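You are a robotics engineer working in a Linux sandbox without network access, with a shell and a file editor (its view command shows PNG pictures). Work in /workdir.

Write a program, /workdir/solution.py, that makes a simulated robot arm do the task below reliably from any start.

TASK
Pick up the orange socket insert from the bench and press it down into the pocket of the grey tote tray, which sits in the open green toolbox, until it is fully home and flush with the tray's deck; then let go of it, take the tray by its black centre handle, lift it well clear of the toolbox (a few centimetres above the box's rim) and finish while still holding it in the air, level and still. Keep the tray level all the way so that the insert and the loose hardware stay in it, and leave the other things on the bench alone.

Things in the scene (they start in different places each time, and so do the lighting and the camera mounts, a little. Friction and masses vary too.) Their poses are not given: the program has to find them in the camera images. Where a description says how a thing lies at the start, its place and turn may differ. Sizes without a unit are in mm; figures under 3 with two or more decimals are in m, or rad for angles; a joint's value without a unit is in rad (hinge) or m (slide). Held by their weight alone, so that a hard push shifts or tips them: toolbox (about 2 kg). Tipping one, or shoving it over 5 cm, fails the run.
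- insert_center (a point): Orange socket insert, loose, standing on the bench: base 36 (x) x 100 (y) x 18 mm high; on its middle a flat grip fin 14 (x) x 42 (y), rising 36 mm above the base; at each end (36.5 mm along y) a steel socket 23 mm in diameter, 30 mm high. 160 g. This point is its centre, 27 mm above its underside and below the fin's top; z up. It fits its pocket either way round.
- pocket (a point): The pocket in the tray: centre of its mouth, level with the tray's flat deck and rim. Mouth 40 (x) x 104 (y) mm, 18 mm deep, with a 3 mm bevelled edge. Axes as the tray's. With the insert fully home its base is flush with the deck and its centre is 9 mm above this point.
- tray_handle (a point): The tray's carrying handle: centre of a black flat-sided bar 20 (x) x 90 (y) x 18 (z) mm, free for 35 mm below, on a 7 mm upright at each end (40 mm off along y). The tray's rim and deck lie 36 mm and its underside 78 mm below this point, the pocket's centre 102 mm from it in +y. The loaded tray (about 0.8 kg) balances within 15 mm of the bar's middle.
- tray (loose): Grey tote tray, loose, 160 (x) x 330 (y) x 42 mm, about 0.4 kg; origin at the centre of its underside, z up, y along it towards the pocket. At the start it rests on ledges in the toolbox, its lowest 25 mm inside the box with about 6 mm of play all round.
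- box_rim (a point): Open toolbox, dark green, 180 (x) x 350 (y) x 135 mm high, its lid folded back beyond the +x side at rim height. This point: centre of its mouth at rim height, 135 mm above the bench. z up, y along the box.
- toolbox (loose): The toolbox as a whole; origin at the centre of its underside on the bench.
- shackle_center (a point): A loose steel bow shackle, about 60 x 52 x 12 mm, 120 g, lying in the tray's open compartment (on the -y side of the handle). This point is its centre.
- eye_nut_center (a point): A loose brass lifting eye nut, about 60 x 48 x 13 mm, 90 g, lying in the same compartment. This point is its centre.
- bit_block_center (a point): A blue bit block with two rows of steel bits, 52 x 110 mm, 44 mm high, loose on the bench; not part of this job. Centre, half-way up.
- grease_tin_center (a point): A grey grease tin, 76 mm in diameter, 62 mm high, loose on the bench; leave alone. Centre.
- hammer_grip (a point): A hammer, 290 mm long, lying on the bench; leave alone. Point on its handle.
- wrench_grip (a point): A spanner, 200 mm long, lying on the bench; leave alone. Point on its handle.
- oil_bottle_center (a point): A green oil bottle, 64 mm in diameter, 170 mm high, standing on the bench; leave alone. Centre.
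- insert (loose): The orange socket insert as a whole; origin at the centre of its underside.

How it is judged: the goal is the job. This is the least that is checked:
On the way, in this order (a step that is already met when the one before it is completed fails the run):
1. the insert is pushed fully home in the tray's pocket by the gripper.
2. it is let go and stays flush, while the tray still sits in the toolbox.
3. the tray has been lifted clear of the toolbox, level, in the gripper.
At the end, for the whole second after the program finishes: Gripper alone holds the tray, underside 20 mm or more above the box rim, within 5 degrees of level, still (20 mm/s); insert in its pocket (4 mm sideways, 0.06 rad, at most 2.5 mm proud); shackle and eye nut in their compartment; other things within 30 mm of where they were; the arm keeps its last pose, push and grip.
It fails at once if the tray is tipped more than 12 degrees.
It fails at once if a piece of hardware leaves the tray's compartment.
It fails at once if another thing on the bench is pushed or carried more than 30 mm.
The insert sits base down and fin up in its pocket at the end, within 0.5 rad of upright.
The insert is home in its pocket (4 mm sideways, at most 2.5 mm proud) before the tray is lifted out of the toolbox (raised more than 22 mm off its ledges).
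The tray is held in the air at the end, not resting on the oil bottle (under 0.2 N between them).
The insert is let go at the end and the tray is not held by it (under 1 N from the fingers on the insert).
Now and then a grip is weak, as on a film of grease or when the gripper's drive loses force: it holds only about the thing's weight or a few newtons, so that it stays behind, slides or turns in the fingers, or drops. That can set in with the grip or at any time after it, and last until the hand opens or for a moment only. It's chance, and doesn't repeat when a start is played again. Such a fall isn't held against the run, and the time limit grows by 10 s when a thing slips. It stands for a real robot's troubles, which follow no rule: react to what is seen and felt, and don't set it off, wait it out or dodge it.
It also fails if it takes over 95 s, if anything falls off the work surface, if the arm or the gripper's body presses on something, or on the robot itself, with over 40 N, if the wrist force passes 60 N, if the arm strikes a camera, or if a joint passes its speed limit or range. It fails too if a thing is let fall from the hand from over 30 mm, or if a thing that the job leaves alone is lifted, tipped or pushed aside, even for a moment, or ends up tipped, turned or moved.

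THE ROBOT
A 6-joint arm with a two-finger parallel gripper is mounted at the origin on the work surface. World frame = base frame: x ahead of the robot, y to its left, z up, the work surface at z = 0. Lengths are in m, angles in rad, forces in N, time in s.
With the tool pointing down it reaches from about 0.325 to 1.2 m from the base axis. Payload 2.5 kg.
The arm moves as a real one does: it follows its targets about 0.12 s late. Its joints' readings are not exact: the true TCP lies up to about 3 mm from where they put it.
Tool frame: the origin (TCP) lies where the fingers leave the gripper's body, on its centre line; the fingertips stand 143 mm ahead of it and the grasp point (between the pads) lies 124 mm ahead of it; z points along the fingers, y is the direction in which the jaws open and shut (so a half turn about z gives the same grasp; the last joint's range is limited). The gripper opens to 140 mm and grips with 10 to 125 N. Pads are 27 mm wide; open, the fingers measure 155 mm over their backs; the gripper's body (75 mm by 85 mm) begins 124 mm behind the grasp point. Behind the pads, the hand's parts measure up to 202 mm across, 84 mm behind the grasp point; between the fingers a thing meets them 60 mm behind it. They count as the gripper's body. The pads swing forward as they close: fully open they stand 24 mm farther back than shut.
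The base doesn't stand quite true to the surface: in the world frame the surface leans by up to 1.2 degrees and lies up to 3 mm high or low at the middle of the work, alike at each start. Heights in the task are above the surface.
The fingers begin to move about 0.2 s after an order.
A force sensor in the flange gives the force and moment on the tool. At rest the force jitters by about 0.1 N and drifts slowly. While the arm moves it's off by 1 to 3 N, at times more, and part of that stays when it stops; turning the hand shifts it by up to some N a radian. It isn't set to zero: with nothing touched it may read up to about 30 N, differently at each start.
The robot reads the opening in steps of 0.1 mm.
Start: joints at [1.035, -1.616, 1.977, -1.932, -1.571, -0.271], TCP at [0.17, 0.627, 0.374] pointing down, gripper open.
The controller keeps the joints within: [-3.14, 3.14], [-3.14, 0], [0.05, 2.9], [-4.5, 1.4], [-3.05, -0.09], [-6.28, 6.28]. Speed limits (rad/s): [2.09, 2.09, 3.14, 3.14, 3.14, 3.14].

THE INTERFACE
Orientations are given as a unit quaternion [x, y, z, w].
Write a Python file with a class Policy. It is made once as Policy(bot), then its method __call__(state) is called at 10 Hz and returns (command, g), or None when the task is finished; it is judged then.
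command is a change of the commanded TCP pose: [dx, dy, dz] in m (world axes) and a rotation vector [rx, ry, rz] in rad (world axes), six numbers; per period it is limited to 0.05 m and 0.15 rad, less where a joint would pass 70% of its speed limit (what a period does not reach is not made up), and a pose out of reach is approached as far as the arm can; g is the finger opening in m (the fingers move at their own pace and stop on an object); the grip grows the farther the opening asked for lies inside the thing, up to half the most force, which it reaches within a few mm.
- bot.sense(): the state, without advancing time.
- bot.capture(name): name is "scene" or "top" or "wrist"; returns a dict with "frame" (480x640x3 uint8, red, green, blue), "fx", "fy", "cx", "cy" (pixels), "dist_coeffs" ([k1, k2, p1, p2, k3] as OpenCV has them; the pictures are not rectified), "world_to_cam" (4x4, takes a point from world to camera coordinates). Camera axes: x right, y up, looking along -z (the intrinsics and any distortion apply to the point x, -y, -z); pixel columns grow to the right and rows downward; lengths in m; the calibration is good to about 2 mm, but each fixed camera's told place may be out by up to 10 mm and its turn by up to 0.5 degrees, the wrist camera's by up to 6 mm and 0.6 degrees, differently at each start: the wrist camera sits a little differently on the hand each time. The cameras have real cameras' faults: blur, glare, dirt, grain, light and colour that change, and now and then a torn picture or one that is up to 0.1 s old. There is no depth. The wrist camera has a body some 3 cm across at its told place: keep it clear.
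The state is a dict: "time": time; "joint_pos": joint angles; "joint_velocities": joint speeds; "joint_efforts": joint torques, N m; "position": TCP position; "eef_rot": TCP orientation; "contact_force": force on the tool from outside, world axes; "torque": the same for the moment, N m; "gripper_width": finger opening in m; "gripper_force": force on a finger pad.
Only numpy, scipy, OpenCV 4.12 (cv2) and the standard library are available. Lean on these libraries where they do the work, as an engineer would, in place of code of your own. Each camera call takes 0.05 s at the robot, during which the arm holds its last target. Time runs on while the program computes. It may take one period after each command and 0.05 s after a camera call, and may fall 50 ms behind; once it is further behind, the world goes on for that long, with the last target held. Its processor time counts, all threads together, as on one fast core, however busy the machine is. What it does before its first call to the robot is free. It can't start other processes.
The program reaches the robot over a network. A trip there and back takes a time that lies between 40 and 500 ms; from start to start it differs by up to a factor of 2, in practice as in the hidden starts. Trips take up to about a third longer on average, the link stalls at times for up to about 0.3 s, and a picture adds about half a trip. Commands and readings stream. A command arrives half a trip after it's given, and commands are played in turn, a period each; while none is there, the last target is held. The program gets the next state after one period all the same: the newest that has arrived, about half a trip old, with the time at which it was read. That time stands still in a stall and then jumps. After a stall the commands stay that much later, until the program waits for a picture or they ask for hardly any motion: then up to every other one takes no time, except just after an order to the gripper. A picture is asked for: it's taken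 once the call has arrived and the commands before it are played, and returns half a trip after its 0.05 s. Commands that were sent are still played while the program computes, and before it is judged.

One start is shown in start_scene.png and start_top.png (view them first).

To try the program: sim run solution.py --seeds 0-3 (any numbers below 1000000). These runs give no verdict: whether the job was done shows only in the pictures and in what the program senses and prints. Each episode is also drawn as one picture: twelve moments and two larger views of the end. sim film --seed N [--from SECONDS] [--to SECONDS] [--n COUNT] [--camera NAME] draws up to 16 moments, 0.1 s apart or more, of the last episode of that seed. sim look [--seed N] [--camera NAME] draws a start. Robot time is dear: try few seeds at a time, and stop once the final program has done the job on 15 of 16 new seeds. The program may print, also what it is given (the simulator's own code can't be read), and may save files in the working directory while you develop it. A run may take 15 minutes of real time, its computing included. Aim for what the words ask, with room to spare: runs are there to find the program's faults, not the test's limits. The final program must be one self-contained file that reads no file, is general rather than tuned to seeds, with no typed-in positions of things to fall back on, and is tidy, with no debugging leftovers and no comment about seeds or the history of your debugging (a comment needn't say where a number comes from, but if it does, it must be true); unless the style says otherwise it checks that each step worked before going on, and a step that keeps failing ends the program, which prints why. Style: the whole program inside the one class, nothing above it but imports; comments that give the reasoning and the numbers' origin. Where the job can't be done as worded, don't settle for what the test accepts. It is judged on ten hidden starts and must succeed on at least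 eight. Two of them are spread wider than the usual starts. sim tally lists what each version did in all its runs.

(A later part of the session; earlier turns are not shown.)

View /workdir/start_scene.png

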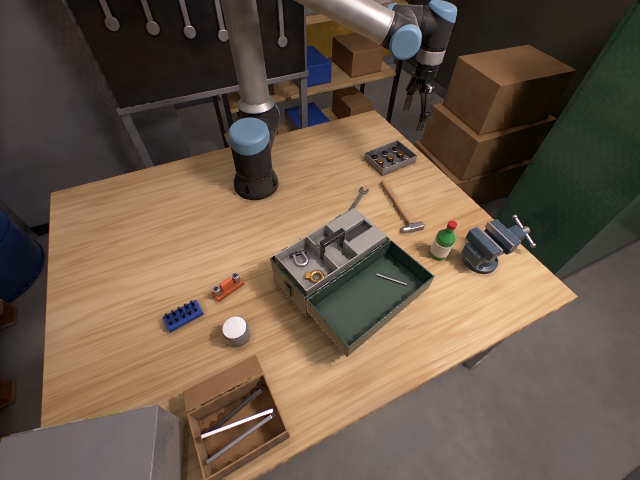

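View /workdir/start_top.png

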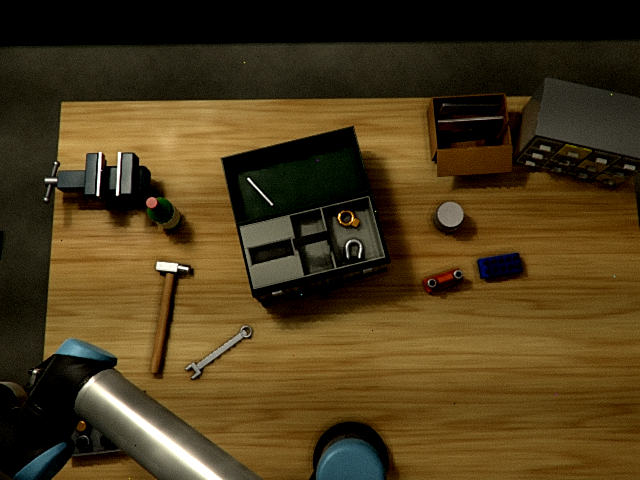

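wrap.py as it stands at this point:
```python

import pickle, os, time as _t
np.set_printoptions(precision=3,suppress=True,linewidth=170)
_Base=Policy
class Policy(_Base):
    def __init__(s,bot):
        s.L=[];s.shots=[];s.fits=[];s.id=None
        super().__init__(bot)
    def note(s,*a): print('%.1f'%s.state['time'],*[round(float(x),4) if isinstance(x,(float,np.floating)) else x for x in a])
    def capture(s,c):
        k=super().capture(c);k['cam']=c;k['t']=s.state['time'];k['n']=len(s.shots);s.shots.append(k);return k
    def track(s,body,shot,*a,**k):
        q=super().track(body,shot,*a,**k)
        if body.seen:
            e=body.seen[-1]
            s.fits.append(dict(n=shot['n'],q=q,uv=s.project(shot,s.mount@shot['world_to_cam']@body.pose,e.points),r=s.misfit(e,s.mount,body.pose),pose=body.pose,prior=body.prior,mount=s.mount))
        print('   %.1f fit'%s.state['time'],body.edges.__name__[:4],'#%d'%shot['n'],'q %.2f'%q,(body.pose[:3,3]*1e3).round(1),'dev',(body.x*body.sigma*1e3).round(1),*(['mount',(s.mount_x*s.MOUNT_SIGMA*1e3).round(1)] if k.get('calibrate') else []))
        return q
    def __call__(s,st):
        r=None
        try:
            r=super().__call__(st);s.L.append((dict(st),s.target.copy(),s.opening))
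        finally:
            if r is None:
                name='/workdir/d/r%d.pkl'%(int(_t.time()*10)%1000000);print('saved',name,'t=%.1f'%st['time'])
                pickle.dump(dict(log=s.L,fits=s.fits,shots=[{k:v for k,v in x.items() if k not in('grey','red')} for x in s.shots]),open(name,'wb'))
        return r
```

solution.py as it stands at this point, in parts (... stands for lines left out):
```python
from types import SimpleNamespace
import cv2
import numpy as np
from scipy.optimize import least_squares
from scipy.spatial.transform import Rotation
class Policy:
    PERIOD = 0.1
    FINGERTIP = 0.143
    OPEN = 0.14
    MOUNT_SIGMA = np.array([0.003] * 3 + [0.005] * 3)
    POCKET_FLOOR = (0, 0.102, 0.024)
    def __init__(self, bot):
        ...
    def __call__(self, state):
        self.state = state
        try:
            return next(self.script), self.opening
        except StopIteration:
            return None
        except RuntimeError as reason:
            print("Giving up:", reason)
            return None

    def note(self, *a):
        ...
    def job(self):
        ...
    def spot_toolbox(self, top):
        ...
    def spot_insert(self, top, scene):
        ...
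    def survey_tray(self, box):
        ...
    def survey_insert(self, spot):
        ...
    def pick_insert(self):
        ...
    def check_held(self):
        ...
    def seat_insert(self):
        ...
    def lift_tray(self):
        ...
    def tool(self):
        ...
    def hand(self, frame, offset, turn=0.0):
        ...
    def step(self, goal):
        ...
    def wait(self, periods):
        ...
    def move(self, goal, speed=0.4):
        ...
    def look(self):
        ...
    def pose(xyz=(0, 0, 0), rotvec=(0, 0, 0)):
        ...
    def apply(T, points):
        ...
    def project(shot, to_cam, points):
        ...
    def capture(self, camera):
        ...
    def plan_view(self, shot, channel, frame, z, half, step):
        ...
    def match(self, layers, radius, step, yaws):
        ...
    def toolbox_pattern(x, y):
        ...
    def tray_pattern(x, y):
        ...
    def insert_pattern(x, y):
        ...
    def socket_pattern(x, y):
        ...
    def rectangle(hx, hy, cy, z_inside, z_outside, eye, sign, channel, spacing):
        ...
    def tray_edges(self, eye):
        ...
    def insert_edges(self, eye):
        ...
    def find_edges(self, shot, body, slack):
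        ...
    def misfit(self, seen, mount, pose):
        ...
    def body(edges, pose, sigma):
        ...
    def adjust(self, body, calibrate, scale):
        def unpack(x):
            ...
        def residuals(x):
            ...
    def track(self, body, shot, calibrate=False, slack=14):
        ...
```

```bash
cd /workdir; cp solution.py v1.py; cat > solution.py <<'E'
from types import SimpleNamespace

import cv2
import numpy as np
from scipy.optimize import least_squares
from scipy.spatial.transform import Rotation


class Policy:
    """Seats the socket insert in the tote tray, then lifts the tray out of its toolbox.

    The fixed cameras say roughly where things are. The wrist camera then fits the things' edges,
    and corrects its own mount from views of the tray taken with the hand turned different ways.
    The job is a generator that yields one command per period. Poses are 4x4 matrices in m; a thing's
    frame has its origin in the middle of its underside. Sizes are the task's unless a comment says otherwise.
    """

    PERIOD = 0.1
    FINGERTIP = 0.143                   # ahead of the TCP
    OPEN = 0.14
    TRAY_HEIGHT = 0.110                 # tray's underside over the bench: 135 mm rim less 25 mm inside the box
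    POCKET_FLOOR = (0, 0.102, 0.024)    # in the tray: 42 mm deck less 18 mm depth
    HANDLE = (0, 0, 0.078)              # in the tray
    LIFT = 0.070                        # 25 mm to leave the box, and 45 mm of air over its rim
    # The arm gave way by 1 mm per 13 N when pressed on the pocket's floor, so a target kept within
    # 2 mm of the measured position pushes with about 26 N at most, however late the readings come.
    LEAD = 0.002
    MOUNT_SIGMA = np.array([0.003] * 3 + [0.005] * 3)   # half the wrist camera's stated 6 mm and 0.6 degrees
    GOOD_FIT = 0.5                      # share of a model's edge points that must be found within a pixel
    TRIES = 4

    def __init__(self, bot):
        self.bot = bot
        self.state = bot.sense()
        self.start = self.target = self.tool()
        self.opening = self.OPEN
        self.mount, self.mount_x = np.eye(4), np.zeros(6)   # correction to the wrist camera's told pose
        self.tray = self.bench = None
        self.script = self.job()

    def __call__(self, state):
        self.state = state
        try:
            return next(self.script), self.opening
        except StopIteration:
            return None
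        except RuntimeError as reason:
            print("Giving up:", reason)
            return None

    # ---------------------------------------------------------------- the job

    def job(self):
        top, scene = self.capture("top"), self.capture("scene")
        spot = self.spot_insert(top, scene, [])
        yield from self.survey_tray(top)
        yield from self.seat_insert(spot)
        yield from self.lift_tray()
        print("Done: the insert is home and the tray is held level over the box.")

    def survey_tray(self, top):
        """Measures the tray and calibrates the wrist camera's mount."""
        for _ in range(self.TRIES):
            box = self.spot_toolbox(top)
            # From 330 mm up the whole tray is in the picture.
            yield from self.move(self.hand(box, (0, 0, 0.33)))
            shot = yield from self.look()
            grey = np.log(self.plan_view(shot, "grey", box, 0.042, (0.14, 0.22), 0.002) + 12)
            found, _ = self.match([(grey, self.tray_pattern)], 0.2, 0.002, np.radians(np.arange(-8, 8.1, 1.3)))
            tray = self.body(self.tray_edges, box @ found, [0.02, 0.02, 0.005, 0.015, 0.015, 0.1])
            grid = self.grid(x=(-4, 4, 1), y=(-4, 4, 1), z=(-12, 12, 4), yaw=(-20, 20, 10))
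            if self.track(tray, shot, grid, calibrate=True):
                break
            print("The tray is not where the top camera put it; looking again.")
            yield from self.move(self.start)
            yield from self.settle()
            top = self.capture("top")
        else:
            raise RuntimeError("cannot find the tray")
        # Turning the hand shows the mount's sideways error; leaning it shows the error along the fingers.
        grid = self.grid(x=(-16, 16, 1), y=(-16, 16, 1))
        for y, turn, lean in ((0.04, 1.5, 0.3), (0.08, 2.8, 0)):
            aim = self.hand(tray.pose, (0, y, 0.042), turn) @ self.pose(rotvec=[0, lean, 0])
            yield from self.move(aim @ self.pose([0, 0, -0.26]))
            yield from self.observe(tray, grid, calibrate=True)
        if len(tray.seen) < 2:
            raise RuntimeError("too few clear views of the tray to calibrate the wrist camera")
        self.tray = tray.pose
        self.bench = self.raised(tray.pose, -self.TRAY_HEIGHT)

    def seat_insert(self, spot):
        levels = [0]
        for _ in range(self.TRIES):
            insert = yield from self.find_insert(spot, levels)
            trouble = yield from self.place_insert(insert)
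            spot = self.apply(self.tool(), np.array([0, 0, self.FINGERTIP])) if self.lost_at is None else self.lost_at
            yield from self.let_go(0.034)
            if not trouble:
                trouble = yield from self.check_seated()
            if not trouble:
                return
            print(f"The insert {trouble}; trying again.")
            # It may now stand on the bench, the tray's floor, the pocket's floor or the deck.
            near_box = np.all(abs(self.apply(np.linalg.inv(self.tray), spot)[:2]) < [0.16, 0.25])
            levels = [0, 0.116, 0.134, 0.152] if near_box else [0]
        raise RuntimeError("could not seat the insert")

    def find_insert(self, spot, levels):
        """The insert's pose, looked for round `spot` at the given heights over the bench."""
        empty = []
        for _ in range(self.TRIES):
            for turn in (0, 0.7):   # a second heading gets out of a glare or a shadow
                insert = yield from self.measure_insert(spot, levels, turn)
                if insert is not None:
                    return insert
            print("No upright insert under the hand; asking the fixed cameras.")
            empty.append(spot)
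            yield from self.move(self.start)
            yield from self.settle()
            spot, levels = self.spot_insert(self.capture("top"), self.capture("scene"), empty), [0]
        raise RuntimeError("cannot find the insert standing upright")

    def measure_insert(self, spot, levels, turn):
        frame = self.bench @ self.pose(self.apply(np.linalg.inv(self.bench), spot) * [1, 1, 0])
        self.opening = self.OPEN
        # A TCP 370 mm up keeps the fingertips over everything on the bench, the handle (197 mm) included.
        yield from self.move(self.hand(frame, (0, 0, 0.37 + max(levels) / 2), turn))
        shot = yield from self.look()
        matches = []
        for level in levels:
            red = self.plan_view(shot, "red", frame, level + 0.025, (0.12, 0.12), 0.002)
            grey = np.log(self.plan_view(shot, "grey", frame, level + 0.048, (0.12, 0.12), 0.002) + 12)
            # Redness varies about a quarter as much as log brightness does.
            layers = [(4 * red, self.insert_pattern), (grey, self.socket_pattern)]
            found, score = self.match(layers, 0.078, 0.002, np.radians(np.arange(-90, 90, 5)))
            matches.append((score, level, found))
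        _, level, found = max(matches, key=lambda m: m[0])
        # On the bench its height and lean are the bench's; in the tray it may rest on something.
        play = [0.003, 0.004, 0.004] if level == 0 else [0.015, 0.15, 0.15]
        insert = self.body(self.insert_edges, self.raised(frame @ found, level), [0.02, 0.02, *play, 0.2])
        if not self.track(insert, shot, self.grid(x=(-4, 4, 1), y=(-4, 4, 1), yaw=(-60, 60, 20))):
            return None
        yield from self.move(self.hand(insert.pose, (0, 0.02, 0.30)))
        seen = yield from self.observe(insert, self.grid(x=(-5, 5, 1), y=(-5, 5, 1), z=(-12, 12, 3)))
        return insert.pose if seen else None

    def place_insert(self, insert):
        """Grips the fin, carries the insert over and presses it home. Returns what went wrong, or None."""
        self.lost_at = None
        # 28 mm leaves 7 mm each side of the fin and keeps the hand slim beside its neighbours.
        # The fingertips go to 5 mm over the base, so that the pads cover 31 mm of the fin.
        if not (yield from self.grip(self.hand(insert, (0, 0, 0.023 + self.FINGERTIP)), 0.028, 0.014, 0.018)):
            return "was not gripped firmly"
        held = np.linalg.inv(self.target) @ insert
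        pocket = self.tray @ self.pose(self.POCKET_FLOOR)
        if pocket[:3, 0] @ insert[:3, 0] < 0:
            pocket = pocket @ self.pose(rotvec=[0, 0, np.pi])
        if np.linalg.norm(insert[:3, 3] - pocket[:3, 3]) > 0.005:
            # The grip is tried 15 mm up, where a fall does no harm.
            yield from self.move(self.raised(self.target, 0.015), 0.06)
            if (yield from self.slip_of_insert(held)) is not held:
                yield from self.feel(self.raised(self.target, -0.015), 5)
                return "slipped as it was lifted"
            # The base passes 30 mm over the handle, as far as the fin can slide and still be held.
            hover = self.raised(pocket, 0.093) @ np.linalg.inv(held)
            rise = (hover - self.target)[:3, 3] @ self.bench[:3, 2]
            for goal in (self.raised(self.target, max(rise, 0)), hover):
                if not (yield from self.move(goal, 0.35, holding=True)):
                    return "fell on the way"
            now = yield from self.slip_of_insert(held)
            if not self.holding():
                return "fell over the pocket"
            if now is not None:
                # Fast only while empty fingers would still clear the fin of an insert fallen into the pocket.
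                if now is not held:
                    yield from self.move(self.raised(pocket, 0.085) @ np.linalg.inv(now), 0.1, holding=True)
                held = now
                if not (yield from self.move(self.raised(pocket, 0.033) @ np.linalg.inv(held), 0.12, holding=True)):
                    return "fell over the pocket"
        # The goal lies far enough past the floor for the fingertips to push on the base if the fin slides.
        pressed = yield from self.feel(self.raised(pocket, -0.035) @ np.linalg.inv(held), 12, holding=True)
        yield from self.wait(4)
        yield from self.step(self.tool())   # take the load off before letting go
        return None if pressed else "met no resistance in the pocket"

    def slip_of_insert(self, held):
        """The insert's pose in the hand: `held` itself if it has not moved, None if it is not seen."""
        yield from self.settle()
        # Between flat pads it can only slide along them and pitch.
        insert = self.body(self.insert_edges, self.tool() @ held, [0.002, 0.004, 0.015, 0.06, 0.003, 0.005])
        grid = self.grid(x=(-1, 1, 1), y=(-8, 8, 1), z=(-30, 3, 3), pitch=(-300, 300, 100), pivot=(0, 0, 0.04))
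        if not (yield from self.observe(insert, grid)):
            return None
        _, y, z, pitch, _, _ = insert.x * insert.sigma
        if abs(y) < 0.003 and abs(z) < 0.005 and abs(pitch) < 0.08:     # within the scatter of this view
            return held
        return np.linalg.inv(self.tool()) @ insert.pose

    def check_seated(self):
        """Measures the tray again, since pressing may shift it, and the insert in it."""
        self.opening = self.OPEN
        yield from self.move(self.hand(self.tray, (0, 0.04, 0.28)))
        tray = self.body(self.tray_edges, self.tray, [0.006, 0.006, 0.001, 0.003, 0.003, 0.03])
        if (yield from self.observe(tray, self.grid(x=(-8, 8, 1), y=(-8, 8, 1), yaw=(-30, 30, 10)))):
            self.tray = tray.pose
        insert = self.body(self.insert_edges, self.tray @ self.pose(self.POCKET_FLOOR), [0.003, 0.003, 0.005, 0.03, 0.02, 0.03])
        if not (yield from self.observe(insert, self.grid(x=(-4, 4, 1), y=(-4, 4, 1), z=(0, 18, 3)))):
            return "is not seen in its pocket"
        x, y, z, pitch, _, yaw = insert.x * insert.sigma
        proud = z + 0.05 * abs(pitch)   # at its higher end
        if max(abs(x), abs(y)) > 0.0035 or proud > 0.0025 or abs(yaw) > 0.05:
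            return f"is not home ({1000 * proud:.1f} mm proud)"
        return None

    def lift_tray(self):
        rest, along, balanced = self.tray, 0.0, False
        for _ in range(self.TRIES + 1):
            # Fingertips 17 mm below the bar: it can slide 35 mm before it leaves the pads.
            grasp = self.hand(self.tray, (0, along, 0.052 + self.FINGERTIP))
            if (yield from self.grip(grasp, 0.045, 0.020, 0.004)):
                held = np.linalg.inv(self.target) @ self.tray
                # The first 10 mm are inside the box, where the tray can neither fall far nor tip.
                yield from self.move(self.raised(self.target, 0.010), 0.04)
                yield from self.settle()
                load = (yield from self.wrench()) - self.unloaded
                weight = -load[2]
                # A tray hung off its centre of mass turns when the grip weakens, so grip it where it balances.
                off_centre = -load[3:] @ self.tray[:3, 0] / max(weight, 4)
                if weight > 4 and abs(off_centre) > 0.005 and not balanced:
                    along, balanced = np.clip(along + off_centre, -0.015, 0.015), True
                    yield from self.move(self.raised(self.target, -0.006), 0.04)
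                    yield from self.feel(grasp, 10)
                    yield from self.set_fingers(0.045)
                    continue
                now = yield from self.slip_of_tray(held)
                if weight > 4 and now is held:      # 4 N is half the loaded tray's weight
                    yield from self.move(self.raised(rest, self.LIFT) @ np.linalg.inv(held), 0.07, holding=True)
                    now = yield from self.slip_of_tray(held)
                    if now is held and self.holding() and self.state["gripper_force"] > 20:
                        return
                yield from self.set_tray_down(rest, held, now)
            print("The grip on the handle did not hold; trying again.")
            yield from self.let_go(0.045)
            yield from self.refind_tray()
        raise RuntimeError("could not lift the tray")

    def slip_of_tray(self, held):
        """The tray's pose in the hand: `held` itself if it has not moved, None if it is not seen."""
        yield from self.settle()
        tray = self.body(self.loaded_tray_edges, self.tool() @ held, [0.003, 0.01, 0.015, 0.1, 0.02, 0.01])
        grid = self.grid(x=(-2, 2, 2), y=(-6, 6, 1.5), z=(-33, 3, 3), pitch=(-200, 200, 20), pivot=self.HANDLE)
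        if not self.holding() or not (yield from self.observe(tray, grid)):
            return None
        _, _, z, pitch, roll, _ = tray.x * tray.sigma
        if abs(z) < 0.005 and np.hypot(pitch, roll) < np.radians(2.5):  # half the tilt allowed
            return held
        return np.linalg.inv(self.tool()) @ tray.pose

    def set_tray_down(self, rest, held, now):
        """Puts a slipping tray back on its ledges: levelled first, then down, the last of it by feel."""
        if now is not None and self.holding():
            held = now
            height = (np.linalg.inv(rest) @ self.target @ held)[2, 3]
            if height > 0.008:
                for h in (height, 0.008):
                    if self.holding():
                        yield from self.move(self.raised(rest, h) @ np.linalg.inv(held), 0.06, holding=True)
        if self.holding():
            yield from self.feel(self.raised(rest, -0.003) @ np.linalg.inv(held), 12, holding=True)

    def refind_tray(self):
        """After a slip the tray may have shifted, or lie with one side or end up on the box's rim."""
        self.opening = self.OPEN
        yield from self.move(self.hand(self.bench, (0, 0, self.TRAY_HEIGHT + 0.33)))
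        tray = self.body(self.tray_edges, self.tray, [0.015, 0.015, 0.015, 0.05, 0.08, 0.05])
        grid = self.grid(x=(-14, 14, 2), y=(-14, 14, 2), z=(0, 13, 13), pitch=(-75, 75, 75), roll=(-150, 150, 150),
                         yaw=(-60, 60, 20))
        if not (yield from self.observe(tray, grid)):
            raise RuntimeError("cannot see the tray after it slipped")
        yield from self.move(self.hand(tray.pose, (0, 0.04, 0.28)))
        yield from self.observe(tray, self.grid(x=(-4, 4, 1), y=(-4, 4, 1)))
        self.tray = tray.pose

    # ---------------------------------------------------------------- hand and arm

    def tool(self):
        return self.pose(self.state["position"], Rotation.from_quat(self.state["eef_rot"]).as_rotvec())

    def hand(self, frame, offset, turn=0.0):
        """TCP pose at `offset` in `frame`: pointing down, jaws along its x, the camera on its +y side."""
        down = np.array([[0, 1, 0, 0], [1, 0, 0, 0], [0, 0, -1, 0], [0, 0, 0, 1.0]])
        return frame @ self.pose(offset, [0, 0, turn]) @ down

    def raised(self, pose, height):
        """`pose` shifted square to the bench, or to itself until the bench has been measured."""
        return self.pose(height * (pose if self.bench is None else self.bench)[:3, 2]) @ pose

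    def holding(self):
        """Whether something is between the shut fingers. Notes where the hand was when it came up empty."""
        if self.state["gripper_width"] > 0.007:     # half the fin, the thinnest thing gripped
            return True
        if self.lost_at is None:
            self.lost_at = self.state["position"].copy()
        return False

    def step(self, goal):
        turn = Rotation.from_matrix(goal[:3, :3] @ self.target[:3, :3].T).as_rotvec()
        command = np.r_[goal[:3, 3] - self.target[:3, 3], turn]
        self.target = goal
        yield command

    def wait(self, periods):
        for _ in range(periods):
            yield np.zeros(6)

    def move(self, goal, speed=0.4, holding=False):
        """Straight, smooth move with the given peak speed. Stops, returning False, if a held thing is lost."""
        start = self.target
        shift = goal[:3, 3] - start[:3, 3]
        turn = Rotation.from_matrix(goal[:3, :3] @ start[:3, :3].T).as_rotvec()
        # The cubic ramp peaks at 1.5 times its mean speed; 1.4 rad/s stays under the 0.15 rad per period.
        duration = 1.5 * np.hypot(np.linalg.norm(shift) / speed, np.linalg.norm(turn) / 1.4)
        periods = max(int(np.ceil(duration / self.PERIOD)), 2)
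        for t in np.arange(1, periods + 1) / periods:
            if holding and not self.holding():
                return False
            s = t * t * (3 - 2 * t)
            waypoint = self.pose(start[:3, 3] + s * shift, s * turn)
            waypoint[:3, :3] = waypoint[:3, :3] @ start[:3, :3]
            yield from self.step(waypoint)
        return True

    def settle(self):
        """Waits for the arm to rest on its target."""
        for _ in range(20):
            yield from self.wait(1)
            error = np.linalg.inv(self.target) @ self.tool()
            still = abs(self.state["joint_velocities"]).max() < 0.015
            # The tray's weight alone pulls the arm over half a millimetre off its target.
            if still and np.linalg.norm(error[:3, 3]) < 0.0015 and abs(error[:3, :3] - np.eye(3)).max() < 0.005:
                return
        self.target = self.tool()   # the controller cut a command short: go on from where the arm is

    def wrench(self):
        """Force and moment, averaged over three periods."""
        readings = []
        for _ in range(3):
            yield from self.wait(1)
            readings.append(np.r_[self.state["contact_force"], self.state["torque"]])
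        return np.mean(readings, 0)

    def feel(self, goal, force, holding=False):
        """Creeps towards `goal`, never more than LEAD ahead of the arm. True if `force` stopped it."""
        yield from self.settle()
        start, zero = self.target, self.state["contact_force"]
        length = np.linalg.norm(goal[:3, 3] - start[:3, 3])
        way = (goal[:3, 3] - start[:3, 3]) / max(length, 1e-9)
        for _ in range(30 + int(length / 0.0003)):      # 0.3 mm a period is the pace over the slowest link
            if (zero - self.state["contact_force"]) @ way > force:
                return True
            done = (self.state["position"] - start[:3, 3]) @ way
            if done > length - 0.0007 or (holding and not self.holding()):
                break
            yield from self.step(self.pose(way * min(done + self.LEAD, length)) @ start)
        return False

    def set_fingers(self, opening):
        self.opening = opening
        for _ in range(25):
            if abs(self.state["gripper_width"] - opening) < 0.003:
                break
            yield from self.wait(1)

    def grip(self, grasp, opening, thickness, by_feel):
        """Comes down on `grasp`, its last `by_feel` m by feel, and shuts. True if the thing is firmly held."""
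        self.opening = opening
        if np.linalg.norm(grasp[:3, 3] - self.target[:3, 3]) > 0.03:
            yield from self.move(grasp @ self.pose([0, 0, -0.055]), 0.2)
        yield from self.set_fingers(opening)
        yield from self.move(grasp @ self.pose([0, 0, -by_feel]), 0.08)
        if (yield from self.feel(grasp, 6)):
            yield from self.step(self.tool() @ self.pose([0, 0, -0.002]))   # touched early: grip just above
            yield from self.settle()
        self.unloaded = yield from self.wrench()
        self.opening = 0.0
        for _ in range(20):
            yield from self.wait(1)
            if self.state["gripper_force"] > 45:    # most of the 62 N that a full order gives
                break
        yield from self.wait(1)
        # The pads sink in, so the opening reads about 2 mm less than the thing is thick.
        return self.state["gripper_force"] > 20 and abs(self.state["gripper_width"] + 0.002 - thickness) < 0.004

    def let_go(self, opening):
        """Opens a little and backs out along the fingers, then rises until they are over the handle."""
        yield from self.set_fingers(opening)
        yield from self.move(self.target @ self.pose([0, 0, -0.04]), 0.15)
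        height = (np.linalg.inv(self.bench) @ self.target)[2, 3]
        if height < 0.37:
            yield from self.move(self.raised(self.target, 0.37 - height))

    # ---------------------------------------------------------------- pictures

    @staticmethod
    def pose(xyz=(0, 0, 0), rotvec=(0, 0, 0)):
        T = np.eye(4)
        T[:3, :3] = cv2.Rodrigues(np.array(rotvec, float))[0]
        T[:3, 3] = xyz
        return T

    @staticmethod
    def apply(T, points):
        return points @ T[:3, :3].T + T[:3, 3]

    def project(self, shot, to_cam, points):
        """OpenCV's lens model, written out because cv2.projectPoints also builds a Jacobian for every point."""
        q = self.apply(to_cam, points)
        x, y = -q[..., 0] / q[..., 2], q[..., 1] / q[..., 2]
        k1, k2, p1, p2, k3 = shot["dist_coeffs"]
        r2 = x * x + y * y
        radial = 1 + r2 * (k1 + r2 * (k2 + r2 * k3))
        u = x * radial + 2 * p1 * x * y + p2 * (r2 + 2 * x * x)
        v = y * radial + 2 * p2 * x * y + p1 * (r2 + 2 * y * y)
        return np.stack([shot["fx"] * u + shot["cx"], shot["fy"] * v + shot["cy"]], -1)

    def capture(self, camera):
        """A picture with two channels added: brightness, and a redness that shadows leave alone."""
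        shot = dict(self.bot.capture(camera), wrist=camera == "wrist")
        rgb = cv2.GaussianBlur(shot["frame"].astype(np.float32), (0, 0), 0.8)
        shot["grey"] = rgb.mean(2)
        shot["red"] = (rgb[..., 0] - rgb[..., 1]) / (rgb[..., 0] + rgb[..., 1] + 20)
        shot["world_to_cam"] = np.asarray(shot["world_to_cam"], float)
        return shot

    def look(self):
        yield from self.settle()
        return dict(self.capture("wrist"), open=self.state["gripper_width"] > 0.135)

    @staticmethod
    def sample(image, uv):
        uv = uv.astype(np.float32)
        return cv2.remap(image, uv[..., 0], uv[..., 1], cv2.INTER_CUBIC, borderMode=cv2.BORDER_REPLICATE)

    # ---------------------------------------------------------------- rough places, by template

    def plan_view(self, shot, channel, frame, z, half, step):
        """The picture resampled on the plane `z` of `frame`, out to `half` (x, y) from its origin."""
        X, Y = np.meshgrid(*(np.arange(-round(h / step), round(h / step) + 1) * step for h in half))
        to_cam = (self.mount if shot["wrist"] else np.eye(4)) @ shot["world_to_cam"] @ frame
        return self.sample(shot[channel], self.project(shot, to_cam, np.dstack([X, Y, np.full_like(X, z)])))

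    def match(self, layers, radius, step, yaws):
        """Best pose, and its score, of the patterns in their plan views; `layers` holds the pairs."""
        n = round(radius / step)
        X, Y = np.meshgrid(*[np.arange(-n, n + 1) * step * 1000] * 2)
        best, best_pose = -np.inf, None
        for yaw in yaws:
            x, y = X * np.cos(yaw) + Y * np.sin(yaw), Y * np.cos(yaw) - X * np.sin(yaw)
            scores = 0
            for image, pattern in layers:
                kernel = pattern(x, y)
                kernel = np.nan_to_num(kernel - np.nanmean(kernel)).astype(np.float32)
                scores = scores + cv2.filter2D(image, -1, 2 * kernel / abs(kernel).sum(), borderType=cv2.BORDER_REPLICATE)
            _, score, _, at = cv2.minMaxLoc(scores)
            if score > best:
                xy = (np.array(at) - np.array(scores.shape[::-1]) // 2) * step
                best, best_pose = score, self.pose([*xy, 0], [0, 0, yaw])
        return best_pose, best

    def spot_toolbox(self, top):
        """Rough pose of the tray, searched for over the bench within the arm's reach."""
        area = self.pose([0.6, 0, self.TRAY_HEIGHT])
        grey = np.log(self.plan_view(top, "grey", area, 0.04, (0.4, 0.6), 0.008) + 12)
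        return area @ self.match([(grey, self.toolbox_pattern)], 0.37, 0.008, np.radians(np.arange(0, 360, 5)))[0]

    def spot_insert(self, top, scene, empty):
        """Rough place of the insert on the bench, away from the places known to be `empty`.

        Only something low and red shows at the same place in both plan views: parallax parts the
        bottle's cap, and glare belongs to one camera.
        """
        area, step = self.pose([0.6, 0, 0]), 0.005
        red = [self.plan_view(shot, "red", area, 0.03, (0.4, 0.7), step) for shot in (top, scene)]
        both = np.sqrt(np.prod([np.clip(r - np.median(r), 0, 0.35) for r in red], 0))
        for place in empty:
            col, row = (place - area[:3, 3])[:2] / step + np.array(both.shape[::-1]) // 2
            cv2.circle(both, (int(col), int(row)), int(0.07 / step), 0, -1)
        return (area @ self.match([(both, self.insert_pattern)], 0.08, step, np.radians(np.arange(0, 180, 15)))[0])[:3, 3]

    # The patterns take mm in the thing's frame and give relative brightness or redness; NaN is ignored.

    @staticmethod
    def toolbox_pattern(x, y):
        """Dark handle and pocket, pale deck, the rest of the tray, dark box and lid, pale bench."""
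        return np.select([(abs(x) < 20) & (y > -45) & (y < 154), (abs(x) < 80) & (y > 48) & (y < 165),
                          (abs(x) < 80) & (abs(y) < 165), (x > -95) & (x < 270) & (abs(y) < 177),
                          (x > -115) & (x < 300) & (abs(y) < 205)], [-2, 2, 0, -1, 1], np.nan)

    @staticmethod
    def tray_pattern(x, y):
        """Dark pocket, pale deck, the compartments, pale rim, dark box."""
        return np.select([(abs(x) < 20) & (abs(y - 102) < 52), (abs(x) < 80) & (y > 45) & (y < 165),
                          (abs(x) < 70) & (abs(y) < 155), (abs(x) < 80) & (abs(y) < 165),
                          (abs(x) < 90) & (abs(y) < 175)], [-1, 1, np.nan, 1, -1], np.nan)

    @staticmethod
    def insert_pattern(x, y):
        """Grey sockets, orange middle, orange ends, plain surroundings."""
        return np.select([np.hypot(x, abs(y) - 36.5) < 11.5, (abs(x) < 18) & (abs(y) < 24),
                          (abs(x) < 18) & (abs(y) < 50), (abs(x) < 36) & (abs(y) < 68)], [0, 2, 1, 0], np.nan)

    @staticmethod
    def socket_pattern(x, y):
        """Each socket's top: a dark bore (7.3 mm in radius, measured in pictures) in a bright ring."""
        r = np.hypot(x, abs(y) - 36.5)
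        return np.select([r < 7.3, r < 11.5], [0, 1], np.nan)

    # ---------------------------------------------------------------- exact poses, by edges
    # An edge model has a row per point: x, y, z in mm; the outward direction x, y; whether the picture
    # rises (1), falls (-1) or does either (0) going outward; and the channel (0 brightness, 1 redness).
    # `eye` is the camera's place in the thing's frame, in mm: it decides which edges form the outline.

    @staticmethod
    def rectangle(half, centre, z_within, z_beyond, eye, sign, channel, spacing):
        """A rectangle's sides, each at `z_within` or `z_beyond` as the eye is on its inner or outer side."""
        rows = []
        for axis, side in ((0, 1), (0, -1), (1, 1), (1, -1)):
            z = z_within if side * (eye[axis] - centre[axis]) < half[axis] else z_beyond
            if z is None:
                continue
            out, reach = side * np.eye(2)[axis], half[1 - axis] - 3
            for along in np.linspace(-reach, reach, round(2 * reach / spacing) + 1):
                rows.append([*(centre + out * half + along * np.eye(2)[1 - axis]), z, *out, sign, channel])
        return np.array(rows).reshape(-1, 7)

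    def tray_edges(self, eye):
        rim = self.rectangle((80, 165), (0, 0), 42, None, eye, -1, 0, 8)
        # The bar's long sides between its uprights, taken in a little for its rounded corners.
        bar = self.rectangle((9.6, 38), (0, 0), 86, 70, eye, 1, 0, 6)
        # Only a lip that hides its own wall, at the foot of the bevel, is sharp whatever the shadows do.
        pocket = self.rectangle((20, 52), (0, 102), None, 39, eye, 1, 0, 4)
        return np.vstack([rim, bar[bar[:, 3] != 0], pocket])

    def insert_edges(self, eye):
        base = self.rectangle((18, 50), (0, 0), 18, 0, eye, -1, 1, 5)
        bores = [[7.3 * np.cos(a), y + 7.3 * np.sin(a), 48, np.cos(a), np.sin(a), 1, 0]
                 for y in (-36.5, 36.5) for a in np.linspace(0, 2 * np.pi, 24, endpoint=False)]
        return np.vstack([base, bores])

    def loaded_tray_edges(self, eye):
        """What shows while the handle is held: the insert, and the rim against a dark or a pale background."""
        floor = 1000 * np.array(self.POCKET_FLOOR)
        insert = self.insert_edges(eye - floor)
        insert[:, :3] += floor
        rim = self.rectangle((80, 165), (0, 0), 42, None, eye, 0, 0, 4)
        return np.vstack([insert, rim[rim[:, 1] > 45]])

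    @staticmethod
    def body(edges, pose, sigma):
        """A thing being measured: `x` is its offset from the expected pose in units of `sigma` (m, rad)."""
        return SimpleNamespace(edges=edges, prior=pose, pose=pose, sigma=np.array(sigma), x=np.zeros(6), seen=[])

    @staticmethod
    def grid(pivot=(0, 0, 0), **ranges):
        """Poses to try, from (first, last, step) in mm or mrad for each of a thing's own axes."""
        spans = [ranges.get(name, (0, 0, 1)) for name in ("x", "y", "z", "pitch", "roll", "yaw")]
        offsets = np.stack(np.meshgrid(*[np.arange(a, b + d / 2, d) for a, b, d in spans]), -1).reshape(-1, 6) / 1000
        poses = np.tile(np.eye(4), (len(offsets), 1, 1))
        poses[:, :3, :3] = Rotation.from_rotvec(offsets[:, 3:]).as_matrix()
        poses[:, :3, 3] = offsets[:, :3] + pivot - poses[:, :3, :3] @ pivot
        return poses

    def outline(self, shot, edges, pose):
        """The model's points that the fingers do not hide, with their pixels and outward normals."""
        to_cam = self.mount @ shot["world_to_cam"] @ pose
        rows = edges(1000 * np.linalg.inv(to_cam)[:3, 3])
        u, v = self.project(shot, to_cam, rows[:, :3] / 1000).T
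        # As seen in wrist pictures, the hand fills the rows below 255, but for the gap between open fingers.
        gap = shot["open"] & (u > 175) & (u < 380) & (v < 400)
        rows = rows[(u > 10) & (u < 630) & (v > 10) & ((v < 255) | gap)]
        points, out = rows[:, :3] / 1000, np.c_[rows[:, 3:5], np.zeros(len(rows))] / 1000
        uv = self.project(shot, to_cam, points)
        along = self.project(shot, to_cam, points + np.cross(out, [0, 0, 1])) - uv
        normal = along[:, ::-1] * [1, -1] / np.linalg.norm(along, axis=1, keepdims=True)
        normal *= np.sign(np.sum(normal * (self.project(shot, to_cam, points + out) - uv), 1))[:, None]
        return SimpleNamespace(points=points, uv=uv, normal=normal, sign=rows[:, 5], red=rows[:, 6] == 1)

    def slope(self, shot, line, uv, reach):
        """How steeply the picture changes the expected way across each edge point; uv is (trials, points, 2)."""
        change = np.zeros(uv.shape[:2], np.float32)
        # Redness is scaled so that its edges are about as steep as those in grey levels.
        for image, these in ((shot["grey"], ~line.red), (200 * shot["red"], line.red)):
            if these.any():
                at, d = uv[:, these], reach * line.normal[these]
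                change[:, these] = (self.sample(image, at + d) - self.sample(image, at - d)) / (2 * reach)
        return np.where(line.sign == 0, abs(change), change * line.sign)

    def search(self, shot, body, grid):
        """The pose on `grid` whose outline lies best on the picture's edges."""
        line = self.outline(shot, body.edges, body.pose)
        points = line.points @ grid[:, :3, :3].transpose(0, 2, 1) + grid[:, None, :3, 3]
        uv = self.project(shot, self.mount @ shot["world_to_cam"] @ body.pose, points)
        # The root keeps a few strong edges from outvoting many faint ones.
        return body.pose @ grid[np.argmax(np.sqrt(self.slope(shot, line, uv, 1.5).clip(0)).sum(1))]

    def find_edges(self, shot, edges, pose):
        """The steepest edge within 3 pixels of each model point, to a fraction of a pixel."""
        line = self.outline(shot, edges, pose)
        s = np.arange(-3.5, 3.6, 0.5)
        across = line.uv + s[:, None, None] * line.normal
        along = line.normal[:, ::-1] * [1, -1]
        slope = np.mean([self.slope(shot, line, across + k * along, 0.5) for k in (-1, 0, 1)], 0)
        peak = (slope[1:-1] >= slope[:-2]) & (slope[1:-1] > slope[2:])
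        k, i = np.argmax(peak * slope[1:-1], 0), np.arange(len(line.uv))
        a, b, c = slope[k, i], slope[k + 1, i], slope[k + 2, i]
        offset = s[k + 1] + 0.25 * (a - c) / np.minimum(a - 2 * b + c, -1e-6)   # top of the parabola
        found = peak[k, i] & (b > 2)    # weaker than that is grain
        return SimpleNamespace(shot=shot, points=line.points[found], normal=line.normal[found], expected=len(i),
                               uv=(line.uv + offset[:, None] * line.normal)[found],
                               weight=np.where(line.red[found], 0.5, 1))    # colour edges are the softer

    def misfit(self, seen, mount, pose):
        uv = self.project(seen.shot, mount @ seen.shot["world_to_cam"] @ pose, seen.points)
        return np.sum((uv - seen.uv) * seen.normal, 1) * seen.weight

    def adjust(self, body, calibrate, scale):
        """Fits the pose, and the camera's mount if asked, to all views of the body."""
        def unpack(x):
            own, cam = x[:6] * body.sigma, (x[6:] if calibrate else self.mount_x) * self.MOUNT_SIGMA
            return self.pose(cam[:3], cam[3:]), body.prior @ self.pose(own[:3], own[3:])

        def residuals(x):
            r = np.concatenate([self.misfit(seen, *unpack(x)) for seen in body.seen])
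            # Cauchy loss on the edges alone: stray edges must fade out, the priors must not.
            return np.r_[scale * np.sign(r) * np.sqrt(np.log1p((r / scale) ** 2)), x]

        x = least_squares(residuals, np.r_[body.x, self.mount_x] if calibrate else body.x, max_nfev=15, ftol=1e-4).x
        self.mount, body.pose = unpack(x)
        body.x = x[:6]
        if calibrate:
            self.mount_x = x[6:]

    def fit(self, body, shot, grid, calibrate):
        """Adds a view to the body's fit. Returns the share of its edge points that agree."""
        body.seen = body.seen + [self.find_edges(shot, body.edges, self.search(shot, body, grid))]
        self.adjust(body, calibrate, 10)
        for scale in (1.5, 0.7):    # pixels
            body.seen = [self.find_edges(seen.shot, body.edges, body.pose) for seen in body.seen]
            self.adjust(body, calibrate, scale)
        return np.sum(abs(self.misfit(body.seen[-1], self.mount, body.pose)) < 1) / body.seen[-1].expected

    def track(self, body, shot, grid, calibrate=False):
        """Keeps a view if it fits well; a torn, glared or empty one leaves the estimates as they were."""
        before, mount = dict(vars(body)), (self.mount, self.mount_x)
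        try:
            if self.fit(body, shot, grid, calibrate) >= self.GOOD_FIT:
                return True
        except ValueError:  # the model left the picture
            pass
        vars(body).update(before)
        self.mount, self.mount_x = mount
        return False

    def observe(self, body, grid, calibrate=False):
        """Takes up to two pictures of the body. True once one of them fits."""
        for _ in range(2):
            if self.track(body, (yield from self.look()), grid, calibrate):
                return True
        return False
E
cat > wrap.py <<'E'

import pickle, os, time as _t
np.set_printoptions(precision=3,suppress=True,linewidth=170)
_Base=Policy
class Policy(_Base):
    def __init__(s,bot):
        s.L=[];s.shots=[];s.fits=[]
        super().__init__(bot)
    def note(s,*a): print('  %.1f'%s.state['time'],*[round(float(x),4) if isinstance(x,(float,np.floating)) else x for x in a])
    def capture(s,c):
        k=super().capture(c);k['cam']=c;k['t']=s.state['time'];k['n']=len(s.shots);k['w']=s.state['gripper_width'];s.shots.append(k);return k
    def fit(s,body,shot,grid,cal):
        t0=_t.process_time();q=super().fit(body,shot,grid,cal);e=body.seen[-1]
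        s.fits.append(dict(n=shot['n'],q=q,uv=s.project(shot,s.mount@shot['world_to_cam']@body.pose,e.points),r=s.misfit(e,s.mount,body.pose),pose=body.pose,prior=body.prior,mount=s.mount,kind=body.edges.__name__,sigma=body.sigma))
        s.note(body.edges.__name__[:4],'#%d'%shot['n'],'q%.2f'%q,(body.pose[:3,3]*1e3).round().astype(int),'dev',(body.x*body.sigma*1e3).round(1),*(['mount',(s.mount_x*s.MOUNT_SIGMA*1e3).round(1)] if cal and len(body.seen)>2 else []),'cpu%.2f'%(_t.process_time()-t0))
        return q
    def feel(s,goal,force,holding=False):
        t=s.state['time'];r=yield from super().feel(goal,force,holding)
        s.note('feel',r,'left %.1f'%((s.state['position']-goal[:3,3])[2]*1e3),'took %.1f'%(s.state['time']-t));return r
    def grip(s,*a):
        r=yield from super().grip(*a);s.note('grip',r,s.state['gripper_width'],s.state['gripper_force']);return r
    def wrench(s):
        r=yield from super().wrench()
        if s.opening==0:
            l=r-s.unloaded;s.note('load',l,'off %.1f'%(l[3:]@s.tray[:3,0]/l[2]*1e3))
        return r
    def __call__(s,st):
        r=None
        try:
            r=super().__call__(st);s.L.append((dict(st),s.target.copy(),s.opening))
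        finally:
            if r is None:
                name='/workdir/d/r%d.pkl'%(int(_t.time()*100)%10000000);print('saved',name,'t=%.1f'%st['time'])
                pickle.dump(dict(log=s.L,fits=s.fits,shots=[{k:v for k,v in x.items() if k not in('grey','red')} for x in s.shots]),open(name,'wb'))
        return r
E
cat solution.py wrap.py > dev.py; sim run dev.py --seeds 0,1,5
```

```text
seed 0: ran (78.28 s, 5.08 s of it while the program computed)
  peaks (forces smoothed over 0.04 s; joint_speed as a share of its limit): {'wrist_N': 26.87, 'joint_speed': 0.43}
  printed:
      3.9 tray #2 q0.90 [578 176 111] dev [ 0.5  0.6  1.3 10.9 20.3  2.9] cpu0.51
      6.8 tray #3 q0.92 [580 179 111] dev [ 1.6  4.3  0.7 12.7 15.4  2.7] cpu0.15
      9.2 tray #4 q0.86 [580 179 108] dev [ 1.1  3.9 -2.2 13.1 14.8  2. ] mount [ 1.  -2.6  2.7 -2.1  5.7  1.7] cpu0.18
      13.7 inse #5 q0.95 [ 611 -302  -10] dev [  1.1   0.4  -0.2   0.2   0.1 -20.5] cpu0.04
      15.2 inse #6 q0.95 [ 611 -302  -10] dev [  1.2   0.3   0.    0.5  -0.1 -19.8] cpu0.07
      21.1 feel False left 0.3 took 4.1
      22.0 grip True 0.0119 61.3116
      23.0 inse #7 q1.00 [ 610 -305    5] dev [  0.1  -2.9   0.1 -42.9   0.4  -0. ] cpu0.10
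      27.4 inse #8 q0.80 [605 275 223] dev [ 0.1 -0.7 -3.3  8.1 -0.1 -0.2] cpu0.16
      36.4 feel True left 32.3 took 8.0
      38.9 tray #9 q0.75 [580 179 108] dev [ 0.5 -0.   0.1  0.   0.1 -0.7] cpu0.06
      39.3 inse #10 q0.69 [606 278 131] dev [  1.5   0.7  -1.8   2.8 -20.5   1.7] cpu0.05
      42.7 feel False left 0.2 took 1.3
      43.7 grip True 0.0181 63.3083
      44.8 load [-0.337  0.109 -8.522 -0.046 -0.012 -0.017] off 4.8
      45.0 load #11 q0.45 [580 179 117] dev [ 0.7 -0.   0.  -8.6 -0.5  0.2] cpu1.09
      45.7 load #12 q0.42 [580 179 117] dev [ 0.6  0.   0.3 -7.4  1.5  0.5] cpu1.06
      47.9 feel True left 3.2 took 2.2
    The grip on the handle did not hold; trying again.
      49.8 tray #13 q0.87 [581 179 108] dev [1.  0.3 0.6 4.4 4.8 2. ] cpu4.77
      52.0 tray #14 q0.89 [581 179 108] dev [1.1 0.4 0.1 3.5 4.  1.1] cpu0.07
      55.4 feel False left 0.3 took 1.3
      56.4 grip True 0.0181 63.066
      57.5 load [-0.204 -0.055 -8.341 -0.063 -0.035 -0.001] off 6.3
      58.7 feel False left 0.6 took 0.9
      60.6 feel False left 0.7 took 1.2
      61.6 grip True 0.0181 62.7192
      62.7 load [-0.233  0.368 -7.589 -0.018 -0.145  0.006] off -2.2
      62.9 load #15 q0.59 [581 179 108] dev [ 0.8  0.3 -9.  -2.1 -0.5  3. ] cpu0.84
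      64.0 feel True left 2.7 took 1.1
    The grip on the handle did not hold; trying again.
      66.2 tray #16 q0.87 [580 179 108] dev [-0.8 -0.5  0.3  0.1  1.1  2.2] cpu3.73
      68.3 tray #17 q0.88 [581 179 108] dev [-0.6 -0.3 -0.2 -0.7 -0.1  1.3] cpu0.07
      71.5 feel False left 0.6 took 1.1
      72.5 grip True 0.0181 63.0565
      73.6 load [-0.101 -0.023 -8.302 -0.007 -0.039  0.007] off -0.3
      73.8 load #18 q0.52 [580 177 119] dev [  0.4  -1.7   2.3 -31.7  -2.4  -4.3] cpu1.06
      76.2 load #19 q0.51 [582 177 175] dev [  2.   -0.4  -1.8 -13.5 -21.4   0. ] cpu1.01
    Done: the insert is home and the tray is held level over the box.
    saved /workdir/d/r2285601.pkl t=76.2
seed 1: ran (78.89 s, 5.83 s of it while the program computed)
  peaks (forces smoothed over 0.04 s; joint_speed as a share of its limit): {'wrist_N': 37.07, 'joint_speed': 0.42}
  printed:
      3.9 tray #2 q0.92 [479  50 109] dev [-1.   0.4 -0.8 16.6  5.6 -9. ] cpu0.45
      6.6 tray #3 q0.92 [483  54 108] dev [  4.5   3.2  -2.2  22.    2.8 -10.3] cpu0.18
      9.0 tray #4 q0.90 [484  54 108] dev [  4.6   3.   -2.   18.6   0.9 -10.4] mount [-4.5 -1.9 -0.  -0.3  3.1  2. ] cpu0.19
      13.2 inse #5 q0.92 [ 495 -338   -8] dev [ -0.5   0.8   1.3  -0.5  -0.5 -18.8] cpu0.04
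      14.9 inse #6 q0.89 [ 494 -338   -7] dev [ -0.7   0.9   1.6  -1.2   0.1 -18.6] cpu0.08
      20.5 feel False left 0.3 took 3.9
      21.5 grip True 0.0118 61.3303
      22.3 inse #7 q0.93 [ 494 -340    9] dev [ -0.2  -2.3   1.9 -50.7   0.9  -0.1] cpu0.06
      26.2 inse #8 q0.89 [457 152 228] dev [ 0.2  2.   1.1 25.   0.7 -0.4] cpu0.07
      34.1 feel True left 34.1 took 6.8
      36.5 tray #9 q0.70 [484  54 108] dev [ 0.1 -0.1  0.4  0.1  0.7  0.8] cpu0.07
      36.9 inse #10 q0.71 [458 153 136] dev [ 1.6  1.1  1.6 26.2  0.9  0.5] cpu0.04
    The insert is not home (3.0 mm proud); trying again.
      38.0 inse #11 q0.71 [458 153 137] dev [0.6 1.7 2.8 6.4 2.8 5.4] cpu0.05
      40.4 inse #12 q0.70 [458 153 136] dev [ 0.8  1.3  1.7  2.1 -0.3  4.1] cpu0.08
      46.5 feel False left 0.5 took 4.1
      47.4 grip True 0.0115 62.2963
      47.8 feel True left 36.3 took 0.5
      50.4 tray #13 q0.72 [485  54 108] dev [ 1.3 -0.3  0.  -0.1  0.7 -5.1] cpu0.07
      50.9 inse #14 q0.69 [460 153 136] dev [ 1.5  1.3  1.8 31.3 -1.5  7.8] cpu0.05
    The insert is not home (3.4 mm proud); trying again.
      51.9 inse #15 q0.69 [460 154 137] dev [ 0.6  0.7  2.9 13.3 -0.6  5.1] cpu0.05
      54.3 inse #16 q0.70 [460 153 136] dev [ 0.8  0.2  1.8  5.4 -3.7  5.5] cpu0.11
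      60.0 feel False left 0.5 took 3.8
      60.9 grip True 0.0115 62.5753
      61.3 feel True left 36.5 took 0.4
      63.7 tray #17 q0.83 [486  54 109] dev [ 1.4 -0.2  0.2  0.   0.8 -6. ] cpu0.13
      64.1 inse #18 q0.70 [462 154 136] dev [ 1.6  1.1  1.8 28.8 -7.  14.7] cpu0.05
    The insert is not home (3.2 mm proud); trying again.
      65.2 inse #19 q0.72 [462 154 137] dev [ 0.9  0.7  2.9 15.1 -4.1  6.9] cpu0.04
      67.6 inse #20 q0.70 [462 154 136] dev [ 1.   0.2  2.   7.4 -7.7  7. ] cpu0.09
      73.2 feel False left 0.3 took 3.8
      74.1 grip True 0.0115 63.0882
      74.5 feel True left 36.5 took 0.4
      76.9 tray #21 q0.82 [488  54 109] dev [ 1.2 -0.2  0.2 -0.3  0.7 -4.1] cpu0.11
      77.3 inse #22 q0.70 [463 154 136] dev [ 1.6  1.1  1.2 31.7 -9.6 14.7] cpu0.05
    The insert is not home (2.8 mm proud); trying again.
    Giving up: could not seat the insert
    saved /workdir/d/r2284869.pkl t=77.3
seed 5: ran (50.34 s, 1.71 s of it while the program computed)
  peaks (forces smoothed over 0.04 s; joint_speed as a share of its limit): {'wrist_N': 26.63, 'joint_speed': 0.41}
  printed:
      4.0 tray #2 q0.93 [523 211 108] dev [-0.2  1.3 -1.9 14.5 13.7 -7.8] cpu0.16
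      6.8 tray #3 q0.91 [520 207 109] dev [-1.2 -3.5 -1.5 15.2 12.9 -8.9] cpu0.16
      9.2 tray #4 q0.91 [520 207 108] dev [-1.3 -3.5 -1.9 13.8 12.4 -8.8] mount [ 0.5  4.7  0.2  2.3 -0.4  0.3] cpu0.17
      13.5 inse #5 q0.92 [ 577 -133   -6] dev [ -0.4   0.8   2.    0.7  -0.3 -39.6] cpu0.04
      15.2 inse #6 q0.92 [ 577 -133   -6] dev [ -0.5   0.7   1.8   0.2  -0.2 -40.4] cpu0.07
      21.8 feel False left 0.4 took 4.7
      22.8 grip True 0.0118 62.5838
      23.7 inse #7 q1.00 [ 576 -135    8] dev [ -0.3  -2.4  -0.4 -34.2   0.8  -0.4] cpu0.09
      27.4 inse #8 q0.90 [551 303 226] dev [ 0.1  1.5 -0.2 26.5  0.3 -0.7] cpu0.07
      36.8 feel True left 34.5 took 8.0
      39.6 tray #9 q0.79 [520 207 108] dev [-0.  -0.1  0.2 -0.2  1.   0.2] cpu0.17
      40.1 inse #10 q0.68 [552 305 134] dev [ 1.2  1.4  0.6 17.4 -0.9 -4.3] cpu0.04
      43.7 feel False left 0.2 took 1.4
      44.7 grip True 0.0181 62.7409
      45.8 load [ 0.157  0.049 -7.444 -0.006 -0.017  0.007] off 0.1
      46.0 load #11 q0.79 [519 207 118] dev [-0.9  0.1  0.6 -4.7 28.3 -3.1] cpu0.33
      48.4 load #12 q0.65 [520 205 178] dev [ -0.7  -0.5   0.7 -13.3  20.9  -5.3] cpu0.31
    Done: the insert is home and the tray is held level over the box.
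    saved /workdir/d/r2279056.pkl t=48.4
seed 0 drawn, picture: /workdir/pics/film_14_0.png
seed 1 drawn, picture: /workdir/pics/film_14_1.png
seed 5 drawn, picture: /workdir/pics/film_14_5.png
3 run
```

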